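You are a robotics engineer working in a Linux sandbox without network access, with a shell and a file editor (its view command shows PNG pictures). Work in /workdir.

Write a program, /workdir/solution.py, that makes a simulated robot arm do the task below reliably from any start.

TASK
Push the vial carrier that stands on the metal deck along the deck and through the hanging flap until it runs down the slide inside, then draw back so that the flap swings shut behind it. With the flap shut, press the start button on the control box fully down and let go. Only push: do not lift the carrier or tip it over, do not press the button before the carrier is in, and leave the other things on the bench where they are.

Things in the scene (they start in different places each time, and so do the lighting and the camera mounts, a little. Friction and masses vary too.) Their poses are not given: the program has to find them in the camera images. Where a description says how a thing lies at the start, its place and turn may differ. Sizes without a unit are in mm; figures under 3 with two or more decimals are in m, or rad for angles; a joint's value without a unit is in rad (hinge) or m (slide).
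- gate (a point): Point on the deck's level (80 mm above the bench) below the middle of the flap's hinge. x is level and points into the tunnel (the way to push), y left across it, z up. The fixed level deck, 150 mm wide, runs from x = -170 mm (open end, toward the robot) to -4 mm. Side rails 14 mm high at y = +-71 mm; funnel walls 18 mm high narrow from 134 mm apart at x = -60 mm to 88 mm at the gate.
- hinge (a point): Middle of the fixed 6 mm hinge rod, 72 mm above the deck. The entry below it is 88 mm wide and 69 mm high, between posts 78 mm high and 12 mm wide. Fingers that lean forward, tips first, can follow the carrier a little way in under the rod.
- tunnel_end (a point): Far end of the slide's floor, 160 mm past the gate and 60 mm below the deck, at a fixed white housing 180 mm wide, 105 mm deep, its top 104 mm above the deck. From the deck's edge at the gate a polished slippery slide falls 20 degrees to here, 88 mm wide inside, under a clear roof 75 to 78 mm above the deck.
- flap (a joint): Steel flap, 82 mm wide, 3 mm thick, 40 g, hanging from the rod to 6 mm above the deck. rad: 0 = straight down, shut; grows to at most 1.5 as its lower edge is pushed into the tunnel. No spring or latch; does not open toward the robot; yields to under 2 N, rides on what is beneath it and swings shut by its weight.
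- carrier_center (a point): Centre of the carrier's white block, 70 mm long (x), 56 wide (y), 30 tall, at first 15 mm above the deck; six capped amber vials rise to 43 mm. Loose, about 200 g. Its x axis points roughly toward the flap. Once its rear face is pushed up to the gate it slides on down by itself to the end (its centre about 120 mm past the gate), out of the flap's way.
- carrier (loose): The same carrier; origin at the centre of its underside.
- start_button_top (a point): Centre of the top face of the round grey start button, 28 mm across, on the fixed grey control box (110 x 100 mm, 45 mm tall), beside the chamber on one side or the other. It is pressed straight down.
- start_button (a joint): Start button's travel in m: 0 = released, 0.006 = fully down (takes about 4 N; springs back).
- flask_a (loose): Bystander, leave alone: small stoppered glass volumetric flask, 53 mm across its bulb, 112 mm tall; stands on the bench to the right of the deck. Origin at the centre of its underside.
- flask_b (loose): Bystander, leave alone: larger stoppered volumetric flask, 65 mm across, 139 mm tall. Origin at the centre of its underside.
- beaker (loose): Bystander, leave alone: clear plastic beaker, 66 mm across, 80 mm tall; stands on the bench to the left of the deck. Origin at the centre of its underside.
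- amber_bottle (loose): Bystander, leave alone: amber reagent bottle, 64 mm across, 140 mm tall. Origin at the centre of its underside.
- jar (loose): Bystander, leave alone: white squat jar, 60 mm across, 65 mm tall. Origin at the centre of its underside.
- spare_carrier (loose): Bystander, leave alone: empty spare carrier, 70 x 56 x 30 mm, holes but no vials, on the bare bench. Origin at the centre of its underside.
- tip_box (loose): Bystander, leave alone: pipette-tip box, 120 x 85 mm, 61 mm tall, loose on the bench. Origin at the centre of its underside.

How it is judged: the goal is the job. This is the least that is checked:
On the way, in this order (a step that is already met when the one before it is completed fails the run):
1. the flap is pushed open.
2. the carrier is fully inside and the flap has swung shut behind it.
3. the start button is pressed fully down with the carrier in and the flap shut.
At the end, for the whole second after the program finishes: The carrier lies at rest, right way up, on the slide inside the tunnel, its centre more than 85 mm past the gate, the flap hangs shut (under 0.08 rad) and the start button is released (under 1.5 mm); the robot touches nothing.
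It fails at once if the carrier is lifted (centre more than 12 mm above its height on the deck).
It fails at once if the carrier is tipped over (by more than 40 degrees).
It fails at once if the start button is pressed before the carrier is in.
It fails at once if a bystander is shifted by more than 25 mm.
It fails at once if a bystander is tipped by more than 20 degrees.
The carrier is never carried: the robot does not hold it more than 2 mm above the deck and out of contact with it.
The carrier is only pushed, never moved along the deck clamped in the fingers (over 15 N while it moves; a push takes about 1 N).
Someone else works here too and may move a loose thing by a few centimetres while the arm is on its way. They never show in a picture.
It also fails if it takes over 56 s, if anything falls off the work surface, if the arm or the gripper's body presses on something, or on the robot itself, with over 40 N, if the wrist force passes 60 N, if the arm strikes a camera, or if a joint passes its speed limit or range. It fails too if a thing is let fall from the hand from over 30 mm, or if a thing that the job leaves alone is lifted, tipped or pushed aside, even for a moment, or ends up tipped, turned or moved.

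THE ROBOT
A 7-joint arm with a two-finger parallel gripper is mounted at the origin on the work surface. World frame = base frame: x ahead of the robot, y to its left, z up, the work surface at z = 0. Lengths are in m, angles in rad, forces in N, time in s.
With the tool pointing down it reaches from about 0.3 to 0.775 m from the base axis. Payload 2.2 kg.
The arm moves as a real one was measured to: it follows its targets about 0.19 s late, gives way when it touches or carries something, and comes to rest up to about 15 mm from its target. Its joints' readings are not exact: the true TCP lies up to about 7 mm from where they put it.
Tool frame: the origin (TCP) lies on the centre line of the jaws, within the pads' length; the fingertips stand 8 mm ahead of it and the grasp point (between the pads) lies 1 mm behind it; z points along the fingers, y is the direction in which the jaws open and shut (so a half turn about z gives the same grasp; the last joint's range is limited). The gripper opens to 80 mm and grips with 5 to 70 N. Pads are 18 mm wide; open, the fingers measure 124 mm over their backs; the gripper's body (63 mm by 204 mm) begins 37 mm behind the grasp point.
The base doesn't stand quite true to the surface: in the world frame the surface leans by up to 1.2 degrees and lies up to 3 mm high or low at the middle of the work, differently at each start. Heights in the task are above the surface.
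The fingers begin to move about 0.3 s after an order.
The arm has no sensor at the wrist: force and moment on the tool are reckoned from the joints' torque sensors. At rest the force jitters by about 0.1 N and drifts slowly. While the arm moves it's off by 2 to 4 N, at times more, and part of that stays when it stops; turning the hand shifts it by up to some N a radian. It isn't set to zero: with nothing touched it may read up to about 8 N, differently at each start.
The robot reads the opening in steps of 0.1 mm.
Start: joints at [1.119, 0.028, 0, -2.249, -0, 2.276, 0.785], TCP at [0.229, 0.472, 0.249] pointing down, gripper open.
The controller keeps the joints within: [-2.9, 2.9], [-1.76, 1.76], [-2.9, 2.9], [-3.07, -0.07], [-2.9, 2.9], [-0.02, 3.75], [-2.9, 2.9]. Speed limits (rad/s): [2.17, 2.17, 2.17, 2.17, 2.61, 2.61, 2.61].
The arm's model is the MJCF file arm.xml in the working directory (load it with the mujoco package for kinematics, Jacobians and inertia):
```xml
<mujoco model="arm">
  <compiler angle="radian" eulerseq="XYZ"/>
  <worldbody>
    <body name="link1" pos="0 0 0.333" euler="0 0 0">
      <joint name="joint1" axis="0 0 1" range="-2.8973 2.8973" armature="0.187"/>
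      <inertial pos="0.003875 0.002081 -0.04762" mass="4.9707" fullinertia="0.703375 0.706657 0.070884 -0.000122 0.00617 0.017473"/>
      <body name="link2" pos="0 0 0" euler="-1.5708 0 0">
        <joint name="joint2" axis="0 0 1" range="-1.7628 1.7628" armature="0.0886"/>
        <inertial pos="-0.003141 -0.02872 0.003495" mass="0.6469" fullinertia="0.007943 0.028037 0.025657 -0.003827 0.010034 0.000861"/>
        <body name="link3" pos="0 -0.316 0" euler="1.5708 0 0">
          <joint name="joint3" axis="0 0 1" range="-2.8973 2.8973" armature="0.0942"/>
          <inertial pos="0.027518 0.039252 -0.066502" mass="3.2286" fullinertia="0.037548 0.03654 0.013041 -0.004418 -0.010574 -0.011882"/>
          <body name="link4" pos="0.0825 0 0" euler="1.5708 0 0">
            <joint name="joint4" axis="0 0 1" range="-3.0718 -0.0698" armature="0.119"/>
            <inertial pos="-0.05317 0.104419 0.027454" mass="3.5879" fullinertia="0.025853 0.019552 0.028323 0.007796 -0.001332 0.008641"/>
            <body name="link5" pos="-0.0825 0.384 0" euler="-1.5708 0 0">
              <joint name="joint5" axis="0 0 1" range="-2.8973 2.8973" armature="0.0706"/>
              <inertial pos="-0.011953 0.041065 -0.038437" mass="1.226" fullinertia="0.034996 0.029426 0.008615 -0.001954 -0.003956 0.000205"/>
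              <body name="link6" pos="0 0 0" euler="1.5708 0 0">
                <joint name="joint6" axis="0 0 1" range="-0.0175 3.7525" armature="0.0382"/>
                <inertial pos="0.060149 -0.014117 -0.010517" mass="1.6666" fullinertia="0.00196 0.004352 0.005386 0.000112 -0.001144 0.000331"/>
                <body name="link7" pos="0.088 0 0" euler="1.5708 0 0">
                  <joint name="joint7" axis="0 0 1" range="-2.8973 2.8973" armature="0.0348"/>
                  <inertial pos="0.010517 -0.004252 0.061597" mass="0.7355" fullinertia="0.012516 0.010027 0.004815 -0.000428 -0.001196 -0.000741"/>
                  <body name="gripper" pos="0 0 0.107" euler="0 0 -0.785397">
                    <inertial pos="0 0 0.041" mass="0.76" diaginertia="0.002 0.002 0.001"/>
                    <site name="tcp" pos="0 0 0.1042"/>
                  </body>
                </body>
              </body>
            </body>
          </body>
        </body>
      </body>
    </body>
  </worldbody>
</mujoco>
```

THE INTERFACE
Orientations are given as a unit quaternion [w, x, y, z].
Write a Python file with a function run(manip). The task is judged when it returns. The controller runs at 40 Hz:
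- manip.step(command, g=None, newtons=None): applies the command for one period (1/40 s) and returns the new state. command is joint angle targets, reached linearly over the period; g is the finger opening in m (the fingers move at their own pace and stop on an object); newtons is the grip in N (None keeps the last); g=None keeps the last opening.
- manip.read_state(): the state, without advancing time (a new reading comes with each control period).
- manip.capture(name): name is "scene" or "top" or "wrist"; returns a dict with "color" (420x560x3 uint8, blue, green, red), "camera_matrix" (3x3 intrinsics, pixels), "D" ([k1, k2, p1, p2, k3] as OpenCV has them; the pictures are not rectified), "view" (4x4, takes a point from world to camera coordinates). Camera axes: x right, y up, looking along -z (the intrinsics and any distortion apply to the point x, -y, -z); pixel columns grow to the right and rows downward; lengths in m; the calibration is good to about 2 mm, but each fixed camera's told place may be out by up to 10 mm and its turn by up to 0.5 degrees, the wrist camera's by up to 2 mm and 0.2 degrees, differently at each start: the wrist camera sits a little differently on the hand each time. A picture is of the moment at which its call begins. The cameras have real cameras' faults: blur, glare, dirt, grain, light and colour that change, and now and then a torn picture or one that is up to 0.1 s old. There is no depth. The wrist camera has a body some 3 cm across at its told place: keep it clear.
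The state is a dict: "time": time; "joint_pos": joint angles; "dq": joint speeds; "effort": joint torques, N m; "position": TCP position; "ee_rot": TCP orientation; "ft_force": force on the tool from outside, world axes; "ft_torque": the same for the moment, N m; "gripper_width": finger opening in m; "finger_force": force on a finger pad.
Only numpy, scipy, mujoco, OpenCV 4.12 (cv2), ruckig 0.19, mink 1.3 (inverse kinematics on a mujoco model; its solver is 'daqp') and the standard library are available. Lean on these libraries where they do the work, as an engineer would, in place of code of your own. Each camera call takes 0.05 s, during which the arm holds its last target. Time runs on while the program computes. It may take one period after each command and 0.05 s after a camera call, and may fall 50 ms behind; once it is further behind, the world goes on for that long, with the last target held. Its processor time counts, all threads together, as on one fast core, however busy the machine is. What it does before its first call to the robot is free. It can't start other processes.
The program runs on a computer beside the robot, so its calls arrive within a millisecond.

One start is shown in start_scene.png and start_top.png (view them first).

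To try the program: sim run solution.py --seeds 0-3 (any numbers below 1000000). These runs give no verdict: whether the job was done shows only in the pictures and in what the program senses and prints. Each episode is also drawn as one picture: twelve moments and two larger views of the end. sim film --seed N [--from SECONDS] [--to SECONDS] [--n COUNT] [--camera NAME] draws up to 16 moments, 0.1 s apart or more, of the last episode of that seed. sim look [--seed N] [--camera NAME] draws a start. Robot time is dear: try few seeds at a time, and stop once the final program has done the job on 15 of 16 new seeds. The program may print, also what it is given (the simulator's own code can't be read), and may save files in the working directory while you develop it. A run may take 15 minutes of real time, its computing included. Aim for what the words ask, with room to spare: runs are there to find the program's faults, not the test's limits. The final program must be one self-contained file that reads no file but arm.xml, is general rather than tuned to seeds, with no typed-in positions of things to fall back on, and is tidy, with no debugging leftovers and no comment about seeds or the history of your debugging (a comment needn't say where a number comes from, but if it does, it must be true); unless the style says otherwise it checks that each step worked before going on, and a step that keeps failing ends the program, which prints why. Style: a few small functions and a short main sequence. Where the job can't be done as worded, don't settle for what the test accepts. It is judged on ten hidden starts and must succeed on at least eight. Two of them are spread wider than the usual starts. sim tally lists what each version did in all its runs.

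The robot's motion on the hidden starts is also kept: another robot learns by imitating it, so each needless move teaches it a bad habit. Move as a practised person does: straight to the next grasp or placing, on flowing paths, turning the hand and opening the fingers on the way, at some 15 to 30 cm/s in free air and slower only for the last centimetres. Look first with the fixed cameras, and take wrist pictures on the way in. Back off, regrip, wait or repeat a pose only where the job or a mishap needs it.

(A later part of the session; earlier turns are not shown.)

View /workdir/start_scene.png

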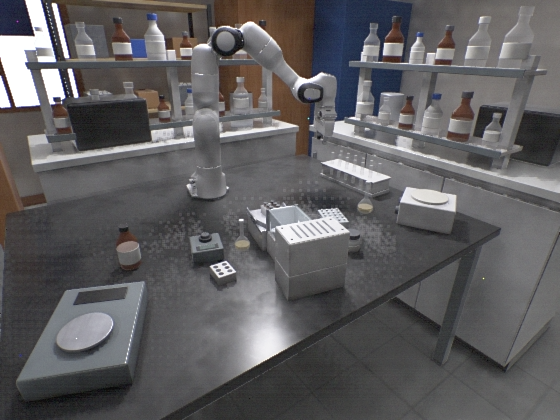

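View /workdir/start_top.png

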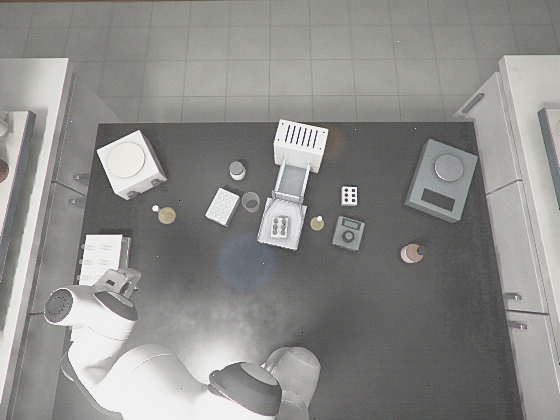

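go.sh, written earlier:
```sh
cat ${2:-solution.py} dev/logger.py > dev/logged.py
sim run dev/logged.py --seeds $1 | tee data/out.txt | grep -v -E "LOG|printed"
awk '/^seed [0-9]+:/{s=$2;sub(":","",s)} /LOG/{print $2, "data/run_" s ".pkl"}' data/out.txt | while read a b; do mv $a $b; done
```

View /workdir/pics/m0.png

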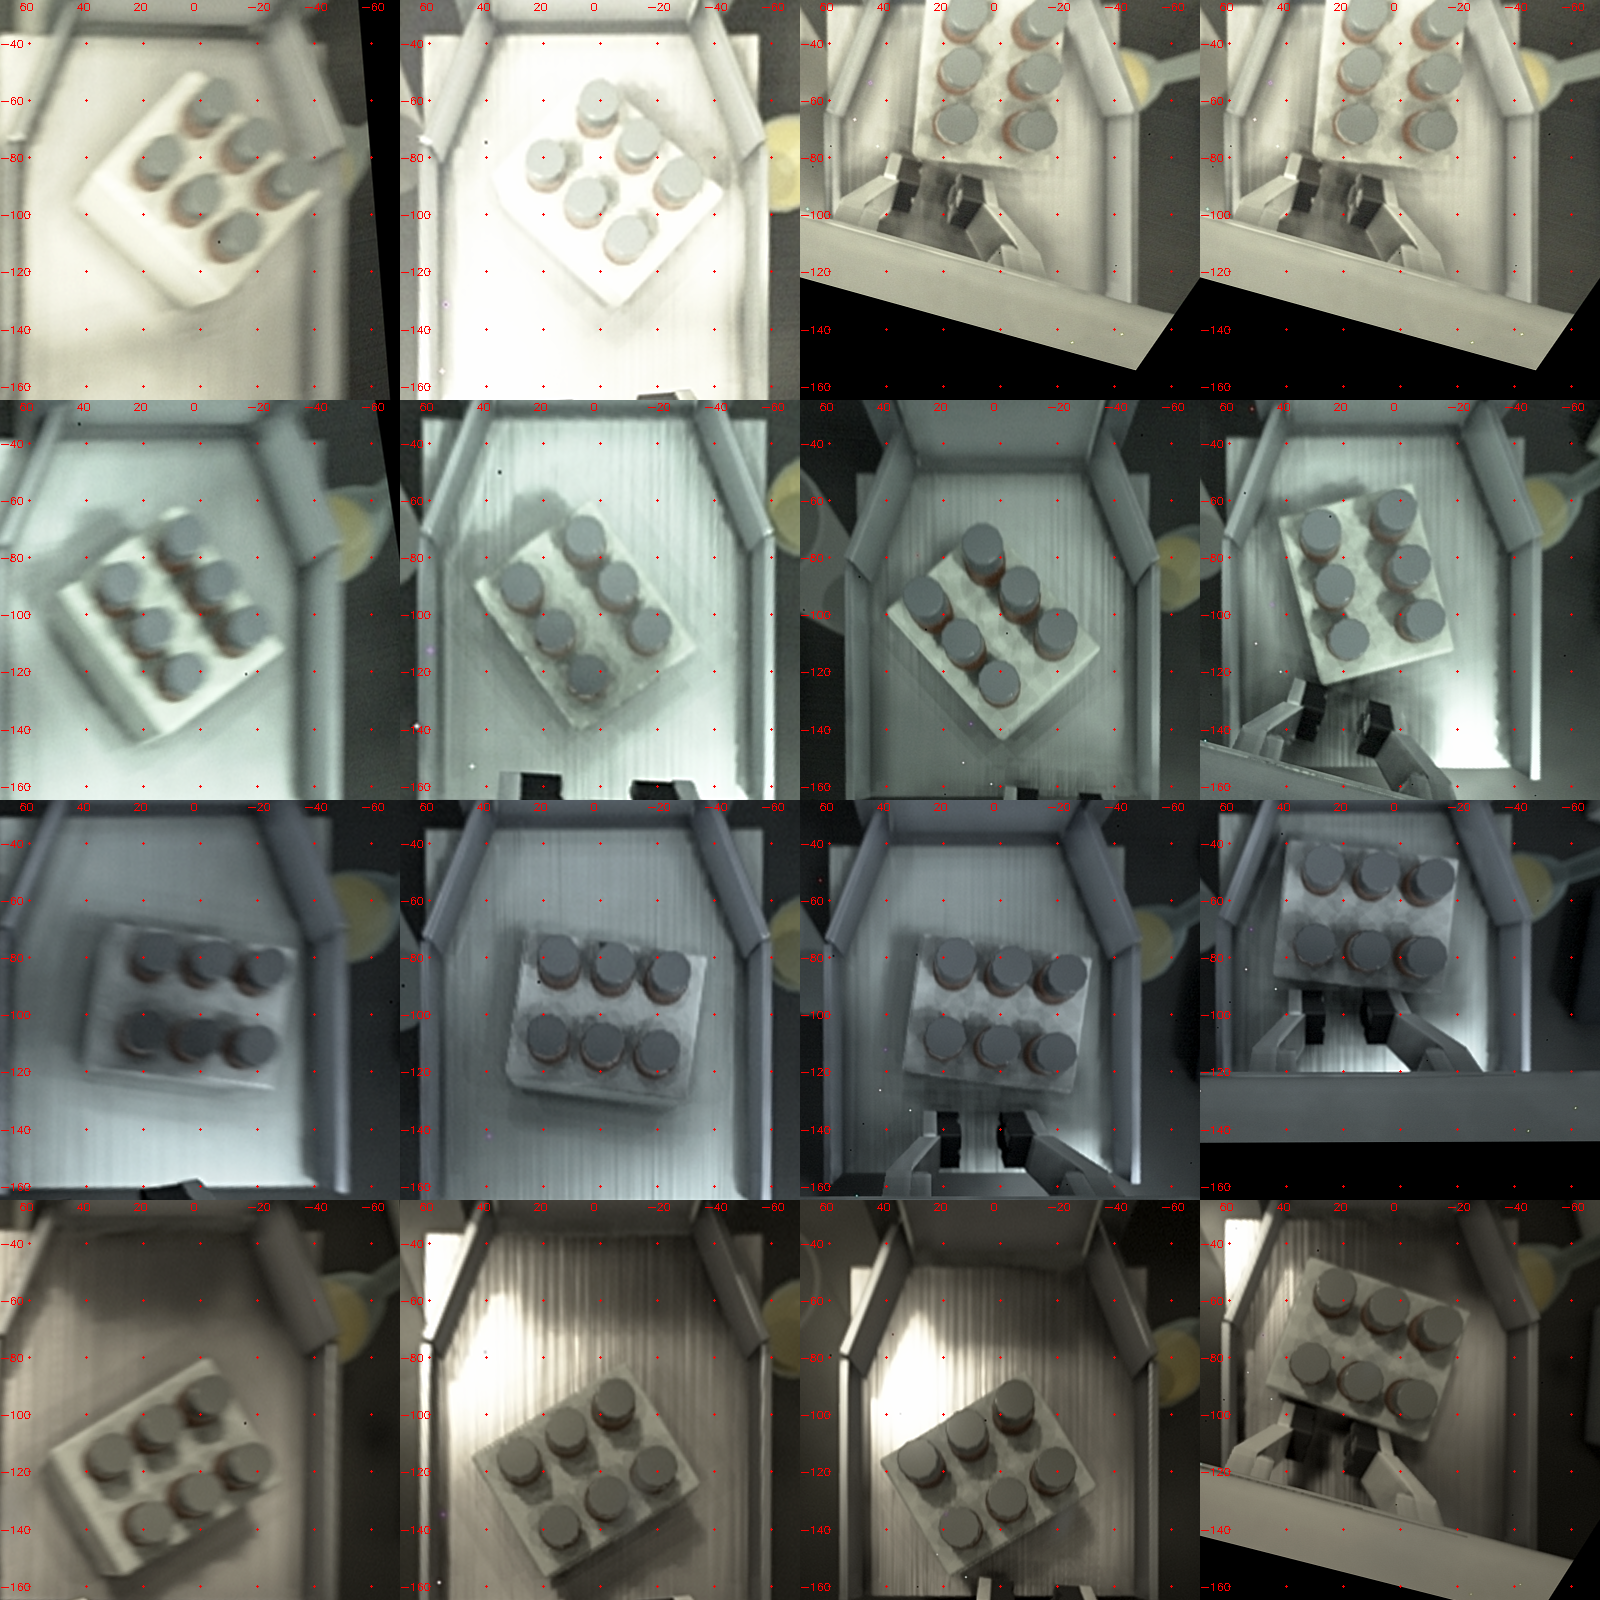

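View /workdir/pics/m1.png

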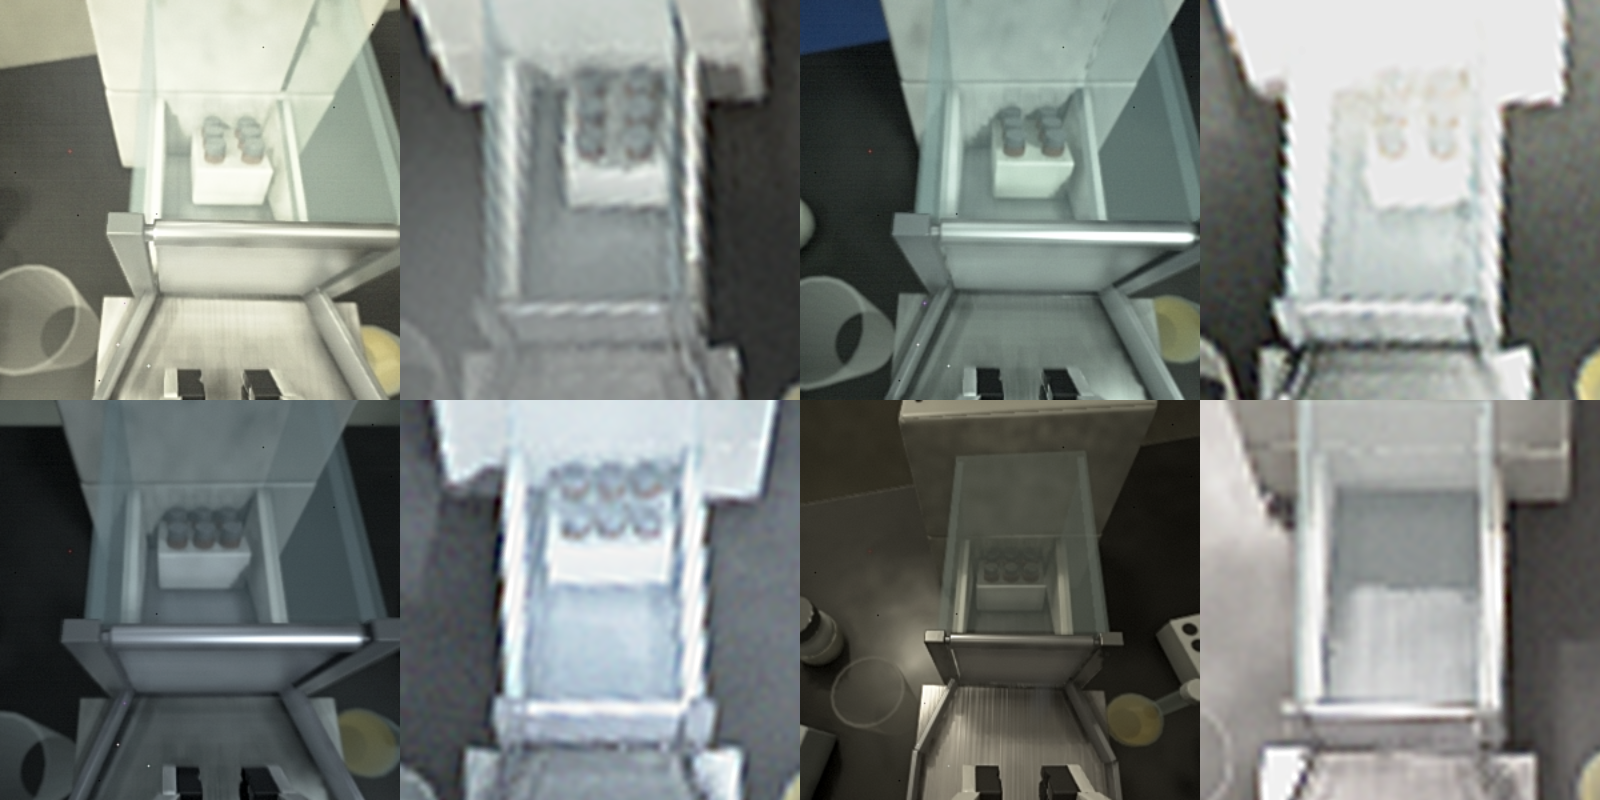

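```bash
cd /workdir; cat > dev/cap.py <<'E'
from ds import *
import time
cv2.setNumThreads(1)
def capmap(shot,frame,half,cell,R,ws,z=.043,fl=1.):
    grey=grey_of(shot);plan=sample(grey,project(shot,apply(frame,grid(half,cell)+[0,0,z])))
    plan=cv2.GaussianBlur(plan,(0,0),.5)
    s=np.nan_to_num(cv2.Sobel(plan,-1,0,1)+1j*cv2.Sobel(plan,-1,1,0));m=abs(s);u=s/(m+1e-6);w=m/(m+fl*np.median(m)+4)
    k=grid((11,11),cell)@[1,1j,0];ring=np.exp(-.5*((abs(k)-R)/.0008)**2);ring/=ring.sum();d=np.exp(1j*np.angle(k))
    f=lambda a,b:cv2.filter2D(a.real.copy(),-1,b.real.copy())+cv2.filter2D(a.imag.copy(),-1,b.imag.copy())
    return f(w*u*u,ring*d*d)+ws*f(w*u,ring*d)
def find(M,px,py,wm):
    W=sliding_window_view(M,(M.shape[0]-52,M.shape[1]-52));pts=np.array([x+1j*y for x in(-px,0,px) for y in(-py,py)]);S=[]
    for a in range(-90,90,3):
        p=np.round(pts*np.exp(1j*np.radians(a)));v=W[p.real.astype(int)+26,p.imag.astype(int)+26];S.append((1-wm)*v.mean(0)+wm*v.min(0))
    S=np.array(S);a,i,j=np.unravel_index(S.argmax(),S.shape);b=S.max();S2=S.max(0);S2[max(0,i-6):i+7,max(0,j-6):j+7]=0
    return b,S2.max(),i-80-80,j-40,a*3-90
if __name__=='__main__':
  data=[(s,x) for s,n in((0,3),(11,12),(20,11),(21,11)) for x in load(f'data/keep_{s}.pkl')['deck'][:n]]
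  for R in(.007,.0075):
    for ws in(0,.3,.6):
      Ms=[capmap(sh,g@pose(x=-.08),(106,66),.001,R,ws) for s,(sh,g,r) in data]
      for px,py in((19,13),(20,13.5)):
        for wm in(0,.5):
          r=np.array([find(M,px,py,wm) for M in Ms]);print(R,ws,px,wm,r[:,0].min().round(2),r[:,0].mean().round(2),r[:,1].max().round(2),(r[:,0]/r[:,1]).min().round(2))
  for s,(sh,g,r) in data:
    a,g2=refine(sh,np.vstack([DECK,POSTS]),g);t=time.time();o=find(capmap(sh,g2@pose(x=-.08),(106,66),.001,.007,.3),19,13,.5)
    print(s,sh['i'],np.round(o,2),round(time.time()-t,3),round(a,2),((np.linalg.inv(g)@g2)[:3,3]*1e3).round(1),(apply(np.linalg.inv(g),np.linalg.inv(sh['view'])[:3,3])*1e3).round())
  BX=[x for s in(0,11,20) for x in load(f'data/keep_{s}.pkl')['box']]
  import pickle
  _,sh=pickle.load(open('data/g1.pkl','rb'));BX+=[(sh[i][1],pose(.572,.316,.052,np.radians(-16))) for i in(1,3,5)]
  BX=[(s,refine(s,BOX[:56],pose(*T[:3,3],yaw_of(T)))[1]) for s,T in BX];print([round(T[2,3]*1e3,1) for s,T in BX])
  mont([nrm(util.rect(s,T,z,xr,(-.06,.06),.0004,.01))[:330,:300] for z,xr in((0,(-.052,.082)),(.022,(-.067,.067))) for s,T in [BX[i] for i in(1,5,7,9,10)]],5,'m0')
E
python - <<'E'
import subprocess;print(subprocess.run("python -c \"import sys;sys.path.insert(0,'dev');import numpy as np;np.set_printoptions(suppress=True);exec(open('dev/cap.py').read())\"",shell=True,capture_output=True,text=True).stdout)
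E
```

View /workdir/pics/m0.png

```text
0.007 0 19 0 0.33 0.42 0.44 1.12
0.007 0 19 0.5 0.29 0.37 0.35 1.04
0.007 0 20 0 0.34 0.45 0.41 1.02
0.007 0 20 0.5 0.31 0.4 0.32 1.02
0.007 0.3 19 0 0.35 0.47 0.56 1.04
0.007 0.3 19 0.5 0.31 0.42 0.42 1.02
0.007 0.3 20 0 0.36 0.47 0.5 1.02
0.007 0.3 20 0.5 0.31 0.42 0.36 1.06
0.007 0.6 19 0 0.41 0.55 0.69 1.04
0.007 0.6 19 0.5 0.34 0.5 0.52 1.02
0.007 0.6 20 0 0.37 0.53 0.64 1.03
0.007 0.6 20 0.5 0.31 0.46 0.45 1.04
0.0075 0 19 0 0.31 0.41 0.46 1.03
0.0075 0 19 0.5 0.29 0.37 0.36 1.11
0.0075 0 20 0 0.34 0.42 0.43 1.04
0.0075 0 20 0.5 0.29 0.37 0.34 1.11
0.0075 0.3 19 0 0.42 0.5 0.58 1.02
0.0075 0.3 19 0.5 0.35 0.46 0.41 1.22
0.0075 0.3 20 0 0.37 0.48 0.53 1.06
0.0075 0.3 20 0.5 0.33 0.43 0.38 1.01
0.0075 0.6 19 0 0.47 0.61 0.69 1.03
0.0075 0.6 19 0.5 0.41 0.56 0.49 1.01
0.0075 0.6 20 0 0.44 0.57 0.65 1.03
0.0075 0.6 20 0.5 0.32 0.5 0.48 1.0
0 1 [  0.68   0.4  -87.    -5.    48.  ] 0.011 0.68 [-0.1  1.   1.5] [-159.   81.  199.]
0 2 [  0.51   0.23 -89.    -3.    48.  ] 0.011 0.88 [ 0. -0. -0.] [-155.   16.  195.]
0 3 [  0.46   0.23 -52.     5.    -6.  ] 0.011 0.56 [ 0.1 -1.7 -0.1] [-75.  34. 135.]
11 1 [  0.45   0.32 -95.     3.    36.  ] 0.011 0.79 [-0.  -0.2  0.1] [-170.   78.  204.]
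11 2 [  0.38   0.3  -97.     4.    36.  ] 0.011 0.92 [-0.1  0.   0.2] [-145.   11.  216.]
11 3 [  0.48   0.25 -96.     5.    36.  ] 0.011 0.88 [-0.2 -0.8 -0.6] [-134.   44.  188.]
11 4 [  0.45   0.22 -96.     5.    36.  ] 0.011 0.83 [-0.2 -0.8  0.3] [-127.   40.  172.]
11 5 [  0.44   0.25 -98.     3.    42.  ] 0.011 0.9 [ 0.   0.4 -0.9] [-125.   10.  152.]
11 6 [  0.43   0.35 -98.     3.    45.  ] 0.01 0.77 [-0.7  0.7 -0.2] [-149.   -5.  135.]
11 7 [  0.43   0.31 -97.     3.    42.  ] 0.011 0.8 [-0.9  0.6  0.5] [-142.   -2.  141.]
11 8 [  0.44   0.25 -96.     5.    39.  ] 0.011 0.84 [-0.2  0.3 -0.1] [-130.    9.  145.]
11 9 [  0.44   0.26 -85.    10.    15.  ] 0.011 0.73 [-0.2 -0.4 -0.1] [-115.   30.  141.]
11 10 [  0.38   0.24 -67.     5.     0.  ] 0.012 0.69 [ 0.8 -0.6 -1. ] [-92.  33. 139.]
11 11 [  0.42   0.37 -60.     6.   -12.  ] 0.011 0.59 [ 1.3 -0.5 -0.3] [-77.  40. 138.]
11 12 [  0.43   0.42 -71.    10.   -18.  ] 0.011 0.53 [ 1.1 -0.4 -0.2] [-72.  40. 138.]
20 2 [  0.48   0.26 -97.     2.    87.  ] 0.011 0.92 [0.1 0.3 0.3] [-127.   63.  200.]
20 3 [   0.4     0.24 -101.     -2.     81.  ] 0.011 1.0 [-0.   0.   0.1] [-150.   11.  200.]
20 4 [   0.39    0.23 -101.     -1.     81.  ] 0.011 0.97 [ 0.3  0.7 -0.5] [-142.   22.  190.]
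20 5 [   0.35    0.23 -100.      0.     81.  ] 0.01 0.92 [-0.4  0.8 -0.7] [-134.   27.  160.]
20 6 [   0.36    0.22 -100.      0.     81.  ] 0.01 0.72 [-0.6  0.9 -0.2] [-133.   23.  139.]
20 7 [  0.3    0.21 -95.     3.    78.  ] 0.011 0.71 [-0.7  0.8 -0.2] [-122.   24.  138.]
20 8 [  0.3    0.24 -92.     3.    84.  ] 0.011 0.77 [ 0.3  1.2 -1. ] [-109.   26.  138.]
20 9 [  0.3    0.18 -79.     8.    81.  ] 0.011 0.67 [ 0.4  1.1 -1.4] [-96.  32. 137.]
20 10 [  0.3    0.23 -66.     9.    87.  ] 0.011 0.63 [ 0.5  1.1 -0.8] [-83.  36. 136.]
20 11 [  0.3   0.2 -61.   10.  -90. ] 0.011 0.56 [ 0.6  1.2 -0.8] [-78.  37. 136.]
20 12 [  0.29   0.23 -50.    11.    87.  ] 0.011 0.57 [ 0.6  1.2 -0.8] [-70.  38. 136.]
21 2 [   0.44    0.27 -120.      8.    -57.  ] 0.011 0.79 [0.2 1.7 0.2] [-150.   82.  198.]
21 3 [   0.45    0.32 -122.      4.    -57.  ] 0.011 0.86 [ 0. -0.  0.] [-155.   11.  198.]
21 4 [   0.5     0.28 -122.      3.    -57.  ] 0.011 0.88 [ 0.1 -0.3 -0.1] [-168.   -1.  182.]
21 5 [   0.48    0.26 -122.      3.    -57.  ] 0.011 0.82 [-0.3  0.3 -0.1] [-166.   -0.  159.]
21 6 [   0.45    0.28 -122.      3.    -57.  ] 0.011 0.74 [-0.6  0.5  0. ] [-159.   -1.  139.]
21 7 [   0.42    0.3  -116.      4.    -60.  ] 0.011 0.73 [-0.5  0.3  0.2] [-148.    2.  139.]
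21 8 [   0.43    0.25 -111.     10.    -75.  ] 0.011 0.72 [-0.2 -0.2  0. ] [-136.   17.  141.]
21 9 [  0.48   0.22 -95.    12.    78.  ] 0.012 0.63 [-0.2 -1.   0.2] [-113.   32.  136.]
21 10 [  0.39   0.22 -76.     9.    72.  ] 0.012 0.54 [ 1.3 -0.9 -0.8] [-92.  34. 136.]
21 11 [  0.34   0.24 -61.     9.    72.  ] 0.011 0.44 [ 0.4 -0.8 -0.6] [-81.  36. 136.]
21 12 [  0.36   0.27 -49.     8.    75.  ] 0.011 0.43 [ 0.3 -0.3 -0.7] [-72.  34. 135.]
[np.float64(50.3), np.float64(51.1), np.float64(52.4), np.float64(51.0), np.float64(42.3), np.float64(40.6), np.float64(41.9), np.float64(46.2), np.float64(53.5), np.float64(54.1), np.float64(53.0)]
```

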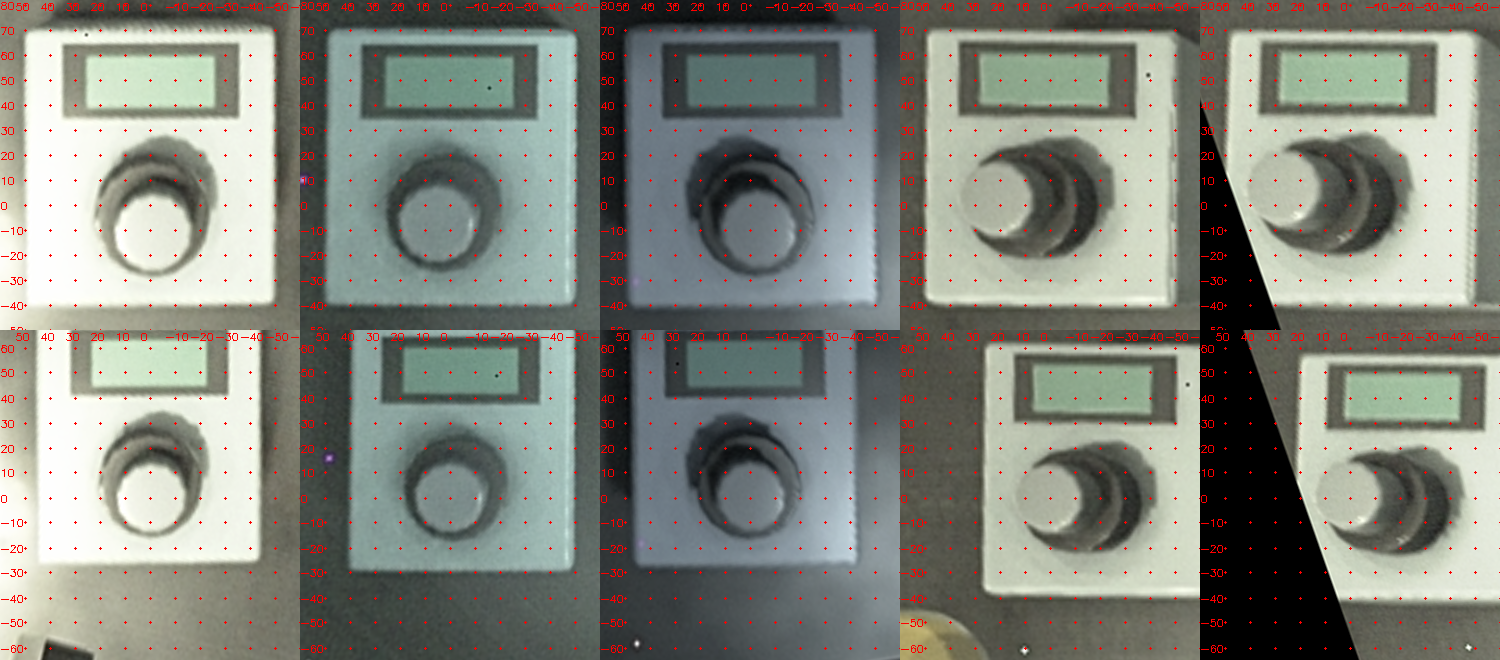

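```bash
cd /workdir; python - <<'E'
from dev.ed import Ed
e=Ed('solution.py')
e.rep("BUTTON_TRAVEL = 0.019,","BUTTON_TRAVEL = 0.022,");e.rep("dark(disc(0, 0, 6, 21.5, 16))","dark(disc(0, 0, 6, 21, 16))");e.rep("< 0.008\n","< 0.006\n")
e.span("CAPS = ","# The box's","FLAP_FOOT = line((-1.5, 36, 6), (-1.5, -36, 6), 24)\nCAP_CENTRES = np.array([complex(x, y) for x in (-19.3, 0, 19.3) for y in (-13.2, 13.2)])\nCAP_RADIUS, CAP_HEIGHT = 7.4, 43\n")
e.rep("slope /= np.hypot(*slope) + 3","slope /= np.hypot(*slope) + 0.5 + 0.015 * np.nan_to_num(plan)")
e.span("def carrier_on_deck(","# ---------------------------------------------------------------- motion",'''def cap_map(plan):
    """How much each cell of a 1 mm plan view looks like the centre of a vial's cap."""
    def radial(field, kernel):
        return sum(cv2.filter2D(part(field).copy(), -1, part(kernel).copy())
                   for part in (np.real, np.imag))

    slope = np.nan_to_num(cv2.Sobel(plan, -1, 0, 1) + 1j * cv2.Sobel(plan, -1, 1, 0))
    clarity = abs(slope) / (abs(slope) + np.median(abs(slope)) + 4)
    uphill = slope / (abs(slope) + 1e-6)
    offset = grid((11, 11), 1) @ [1, 1j, 0]
    rim, outward = np.exp(-0.8 * (abs(offset) - CAP_RADIUS) ** 2), np.exp(1j * np.angle(offset))
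    # Shadows make a cap lighter than its surroundings here and there, so the sign counts little.
    return (radial(clarity * uphill ** 2, rim * outward ** 2)
            + 0.3 * radial(clarity * uphill, rim * outward)) / rim.sum()


def carrier_on_deck(shot, gate):
    """The carrier's pose in the gate's frame, found by its six caps, or None."""
    margin = 26
    cells = grid((70 + margin, 42 + margin), 0.001) + (-0.09, 0, CAP_HEIGHT / 1000)
    caps = cap_map(sample(grey_of(shot), project(shot, apply(gate, cells))))
    windows = sliding_window_view(caps, np.subtract(caps.shape, 2 * margin))
    found = []
    for turn in np.radians(range(-90, 90, 2)):
        at = np.round(CAP_CENTRES * np.exp(1j * turn))
        six = windows[margin + at.real.astype(int), margin + at.imag.astype(int)]
        score = (six.mean(0) + six.min(0)) / 2
        found.append((score.max(), *np.unravel_index(score.argmax(), score.shape), turn))
    score, row, column, turn = max(found)
    return pose(*cells[margin + row, margin + column, :2], 0, turn) if score > 0.27 else None


def carrier_from_behind(half_depth, half_width):
    """Edges of the white block as seen from its rear, in mm."""
    return both_sides(line((-half_depth, half_width, 0), (-half_depth, 0, 0), 12),
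                      line((0, half_width, 30), (-half_depth, half_width, 30), 4))


def carrier_is_inside(shot, gate):
    """Whether the carrier lies at the foot of the slide, lengthwise or sideways."""
    foot = gate @ SLIDE @ pose(x=0.13)
    return any(search(shot, carrier_from_behind(*size), foot, (0.02, 0.016),
                      range(-20, 21, 5), 0.002)[0] > 0.4 for size in ((35, 28), (28, 35)))


def flap_is_shut(shot, gate):
    return search(shot, FLAP_FOOT, gate, (0.004, 0), (-2, 0, 2), 0.001)[0] > 0.3


''')
e.rep("0.003, 0.06\n","0.003, 0.038\n")
e.span("def push_path(","    run_up",'''def push_path(carrier, hand_y):
    """Nose waypoints (x, y, yaw) in the gate's frame, from behind the carrier up to the gate.

    Of two faces that can be pushed about equally well, the one nearer the hand is taken.
    """
    pushes = [predict_push(carrier, *face) for face in rear_faces(carrier, 58)]
    _, noses, yaws = max(pushes, key=lambda push: push[0] - 0.15 * abs(push[1][0].imag - hand_y))
''')
e.span("def find_carrier(","def pressing_yaw(",'''def find_carrier(arm, gate, left_at):
    """Look at the deck: (gate, carrier). Under the flap, a carrier is where it was left."""
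    for _ in range(2 * TRIES):
        gate, shot = look_closely(arm, "deck", gate, DECK, [POSTS])
        carrier = carrier_on_deck(shot, gate)
        arm.tick()
        if carrier is not None:
            return gate, carrier
    if left_at is None:
        raise StepFailed("the carrier is not to be seen on the deck")
    return gate, left_at


def get_behind_carrier(arm, gate, left_at):
    """Come down behind the carrier once two looks agree on the place: (gate, push path)."""
    arm.move([arm.shifted(pushing_joints(arm, gate, -0.16, 0, 0), (0, 0, 0.075))], FREE_SPEED)
    aim = np.array([np.inf, 0.0])
    for _ in range(2 * TRIES):
        arm.follow(overlap=0.4)
        gate, carrier = find_carrier(arm, gate, left_at)
        path = push_path(carrier, aim[1])
        start = pushing_joints(arm, gate, *path[0])
        if np.linalg.norm(path[0, :2] - aim) < 0.01:
            arm.move([start], NEAR_SPEED)
            return gate, path
        arm.move([arm.shifted(start, (0, 0, 0.045))], NEAR_SPEED)
        aim = path[0, :2]
    raise StepFailed("the looks at the carrier do not agree")


def push(arm, gate, path):
    """Push along a path, stopping early if the carrier jams or strays: where the nose got to."""
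    free_force = arm.force()

    def nose():
        return apply(np.linalg.inv(gate), arm.nose())

    def jammed():
        return np.linalg.norm(arm.force() - free_force) > JAM_FORCE

    def astray():
        seen = carrier_on_deck(arm.capture("wrist"), gate)
        return seen is not None and (not rear_faces(seen, 35) or abs(seen[1, 3] - nose()[1]) > 0.03)

    if not arm.follow(overlap=0.25, until=jammed):
        arm.move([pushing_joints(arm, gate, *waypoint) for waypoint in path[1:]], PUSH_SPEED)
        arm.follow(until=lambda: jammed() or nose()[0] > path[0, 0] + STAND_OFF + 0.035)
    if jammed() or astray() or arm.follow(overlap=-0.1, until=jammed):
        arm.halt()
    return nose()


def draw_back(arm, gate):
    """Leave the entry backward and upward; True if the carrier is in and the flap shut."""
    way_out = np.array([(-0.025, 0, 0.006), (-0.052, 0, 0.035), (-0.065, 0, 0.08)])
    arm.move([arm.shifted(arm.goal, shift) for shift in way_out @ gate[:3, :3].T], FREE_SPEED)
    for attempt in range(2 * TRIES):
        arm.follow(overlap=0.35 - 0.15 * attempt)
        shot = arm.capture("wrist")
        if carrier_is_inside(shot, gate) and flap_is_shut(shot, gate):
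            arm.tick()
            return True
    return False


def load_carrier(arm, gate):
    left_at = None
    for _ in range(TRIES):
        gate, path = get_behind_carrier(arm, gate, left_at)
        x, y, _ = push(arm, gate, path)
        if draw_back(arm, gate):
            return
        left_at = pose(min(x, -0.02) + 0.03, y)
    raise StepFailed("the carrier is not seen down the slide with the flap shut")


''')
f=Ed('dev/fake.py')
f.rep('<geom name="c" type="box" size=".035 .028 .015" mass=".2" friction=".05" solref=".006 1"/>','<geom name="c" type="box" pos="0 0 .0005" size=".035 .028 .0145" mass=".19" friction=".05" solref=".006 1"/><geom type="box" size=".023 .019 .015" mass=".01" friction=".05" solref=".006 1"/>')
f.rep("/[0-9]","") if 0 else None
a=Ed('dev/ana.py');a.rep("len(CAPS)","32");a.rep("        elif n in('push'","        elif n=='carrier_on_deck':\n            print(f'{t0:.2f} carrier #{a[0]}',r is not None and d(r))\n            if r is not None:\n                for p in project(L['shots'][a[0]],apply(a[1]@r,np.c_[CAP_CENTRES.real,CAP_CENTRES.imag,[43]*6]/1e3)): cv2.circle(ims[a[0]],tuple(p.round().astype(int)),3,(0,255,0),-1)\n        elif n in('push'")
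a.rep("len(a[1])==32 or","len(a[1]) in(32,24) or")
s=e.t
s=s.replace("    def jammed():\n","    cnt=[0]\n    def jammed():\n        cnt[0]+=1\n        if cnt[0]%8==0 and -.09<nose()[0]<-.04: carrier_on_deck(arm.capture('wrist'),gate)\n")
s=s.replace("return np.c_[x.clip(max=PUSH_END), y.clip(-room, room), yaw]","return np.c_[np.linspace(x[0],-.035,13), np.interp(np.linspace(x[0],-.035,13),(x[0]+.02,-.09,-.055,-.035),(y[0],.02,.016,.009)), 0*yaw+.12*(x<-.05)] if x[0]<-.12 else np.c_[x.clip(max=PUSH_END), y.clip(-room, room), yaw]").replace("0.15, 0.07, 0.025","0.15, 0.05, 0.025")
open('dev/v_ledge.py','w').write(s)
E
bash dev/go.sh 20 dev/v_ledge.py; python dev/ana.py 20; cp data/run_20.pkl data/keep_20b.pkl
python - <<'E'
from dev.ds import *
for s in(0,11,20,21):
  for sh,g in load(f'data/keep_{s}.pkl')['inside']:
    print(s,[search(sh, carrier_from_behind(*size), g@SLIDE@pose(x=.13), (0.02, 0.016),range(-20, 21, 5), 0.002)[0].round(2) for size in ((35, 28), (28, 35))],search(sh, FLAP_FOOT, g, (0.004, 0), (-2, 0, 2), 0.001)[0])
E
```

View /workdir/pics/s20.png

```text
seed 20: ran (13.13 s, 0.21 s of it while the program computed)
  peaks (forces smoothed over 0.04 s; joint_speed as a share of its limit): {'wrist_N': 11.09, 'joint_speed': 0.37}
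    Stopped: the wrist camera does not show the deck.
seed 20 drawn, picture: /workdir/pics/film_7_20.png
1 run
== seed 20
0.00 search #0 0.93 [578.  20.  80.] [1. 0. 0.]
0.00 search #0 0.81 [ 486.3 -227.6   45. ] [-9.  0.  0.]
2.56 refine #1 0.84 [583.5  28.3  87.6] [ 0.2 -1.9 -0.5]
2.58 carrier #1 [-96.   3.   0.] [82.  0.  0.]
3.06 refine #2 1.00 [584.2  29.2  86.9] [ 0.5 -1.2 -0.5]
3.08 carrier #2 [-101.   -2.    0.] [82.  0.  0.]
5.13 carrier #3 [-70.  13.   0.] [86.  0.  0.]
5.33 carrier #4 [-61.  15.   0.] [86.  0.  0.]
5.58 carrier #5 [-49.  13.   0.] [-88.   0.   0.]
5.83 carrier #6 [-38.  14.   0.] [88.  0.  0.]
6.08 carrier #7 [-32.  11.   0.] [-90.   0.   0.]
3.11-6.43 push [-0.03268369  0.01111784  0.02007713]
7.18 search #8 0.76 carrier [123.8  12.  -46.5] [ 0. 20.  0.]
7.18 search #8 -0.05 [588.2  29.3  87. ] [ 0.5 -1.2 -0.5]
7.18-7.18 flap_is_shut False
7.33 search #9 0.76 carrier [110.6  10.  -41.7] [ 0. 20.  0.]
7.33 search #9 -0.01 [587.2  29.3  87. ] [ 2.5 -1.2 -0.5]
7.33-7.33 flap_is_shut False
7.48 search #10 0.79 carrier [ 99.4  10.  -37.6] [ 0. 20.  0.]
7.48 search #10 0.02 [588.2  29.3  87. ] [ 2.5 -1.2 -0.5]
7.48-7.48 flap_is_shut False
7.63 search #11 0.79 carrier [ 99.4  10.  -37.6] [ 0. 20.  0.]
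7.63 search #11 0.05 [585.2  29.2  86.9] [ 2.5 -1.2 -0.5]
7.63-7.63 flap_is_shut False
7.78 search #12 0.81 carrier [ 99.4  10.  -37.6] [ 0. 20.  0.]
7.78 search #12 0.01 [586.2  29.2  86.9] [ 2.5 -1.2 -0.5]
7.78-7.78 flap_is_shut False
7.93 search #13 0.80 carrier [ 99.4  10.  -37.6] [ 0. 20.  0.]
7.93 search #13 0.01 [588.2  29.3  87. ] [ 0.5 -1.2 -0.5]
7.93-7.93 flap_is_shut False
8.08 search #14 0.80 carrier [ 99.4  10.  -37.6] [ 0. 20.  0.]
8.08 search #14 0.01 [586.2  29.2  86.9] [ 2.5 -1.2 -0.5]
8.08-8.08 flap_is_shut False
8.23 search #15 0.80 carrier [ 99.4  10.  -37.6] [ 0. 20.  0.]
8.23 search #15 0.04 [585.2  29.2  86.9] [ 2.5 -1.2 -0.5]
8.23-8.23 flap_is_shut False
6.43-8.23 draw_back False
8.83 refine #16 0.89 [584.5  30.3  85.9] [ 0.5 -0.9 -0.2]
8.86 carrier #16 False
8.96 refine #17 0.88 [584.6  30.   85.9] [ 0.5 -0.9 -0.3]
8.98 carrier #17 False
9.08 refine #18 0.92 [584.5  29.6  86.1] [ 0.5 -1.  -0.3]
9.11 carrier #18 False
9.21 refine #19 0.92 [584.4  29.5  86.2] [ 0.5 -1.  -0.3]
9.23 carrier #19 False
9.33 refine #20 1.00 [584.3  29.3  86.6] [ 0.5 -1.  -0.3]
9.36 carrier #20 False
9.46 refine #21 1.00 [584.3  29.2  86.6] [ 0.5 -1.  -0.2]
9.48 carrier #21 False
9.58 refine #22 1.00 [584.3  29.3  86.7] [ 0.5 -1.  -0.3]
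9.61 carrier #22 False
9.71 refine #23 1.00 [584.3  29.3  86.7] [ 0.5 -1.1 -0.4]
9.73 carrier #23 False
10.61 refine #24 0.94 [584.1  30.1  86.3] [ 0.8 -0.2  0. ]
10.63 carrier #24 False
10.73 refine #25 0.72 [584.7  30.2  85.6] [ 0.7 -0.7 -0.2]
10.76 carrier #25 False
10.86 refine #26 0.66 [584.5  30.4  85.6] [ 0.7 -0.6 -0.1]
10.88 carrier #26 False
10.98 refine #27 0.63 [584.3  30.4  85.7] [ 0.7 -0.5 -0. ]
11.01 carrier #27 False
11.11 refine #28 0.59 [584.1  30.5  85.6] [ 0.7 -0.3  0. ]
11.21 refine #29 0.59 [584.1  30.5  85.3] [ 0.7 -0.3 -0.1]
11.31 refine #30 0.58 [584.1  30.5  85.6] [ 0.8 -0.3 -0. ]
11.41 refine #31 0.56 [584.1  30.5  85.4] [ 0.7 -0.3 -0.1]
11.51 refine #32 0.58 [584.1  30.5  85.6] [ 0.7 -0.3 -0.1]
11.61 refine #33 0.58 [584.1  30.5  85.7] [ 0.7 -0.3 -0. ]
11.71 refine #34 0.57 [584.1  30.6  85.3] [ 0.7 -0.3 -0. ]
11.81 refine #35 0.56 [584.   30.5  85.2] [ 0.7 -0.3 -0. ]
gaps []
0 [np.float32(0.79), np.float32(0.71)] 0.8030985
11 [np.float32(0.8), np.float32(0.55)] 0.8625493
20 [np.float32(0.73), np.float32(0.82)] 0.86599827
21 [np.float32(0.71), np.float32(0.74)] 0.78651834
21 [np.float32(0.73), np.float32(0.71)] 0.6137955
21 [np.float32(0.71), np.float32(0.69)] 0.6156898
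21 [np.float32(0.69), np.float32(0.65)] 0.67928606
21 [np.float32(0.73), np.float32(0.67)] 0.6117275
21 [np.float32(0.72), np.float32(0.67)] 0.6612374
21 [np.float32(0.73), np.float32(0.66)] 0.66406345
21 [np.float32(0.73), np.float32(0.66)] 0.61854976
```

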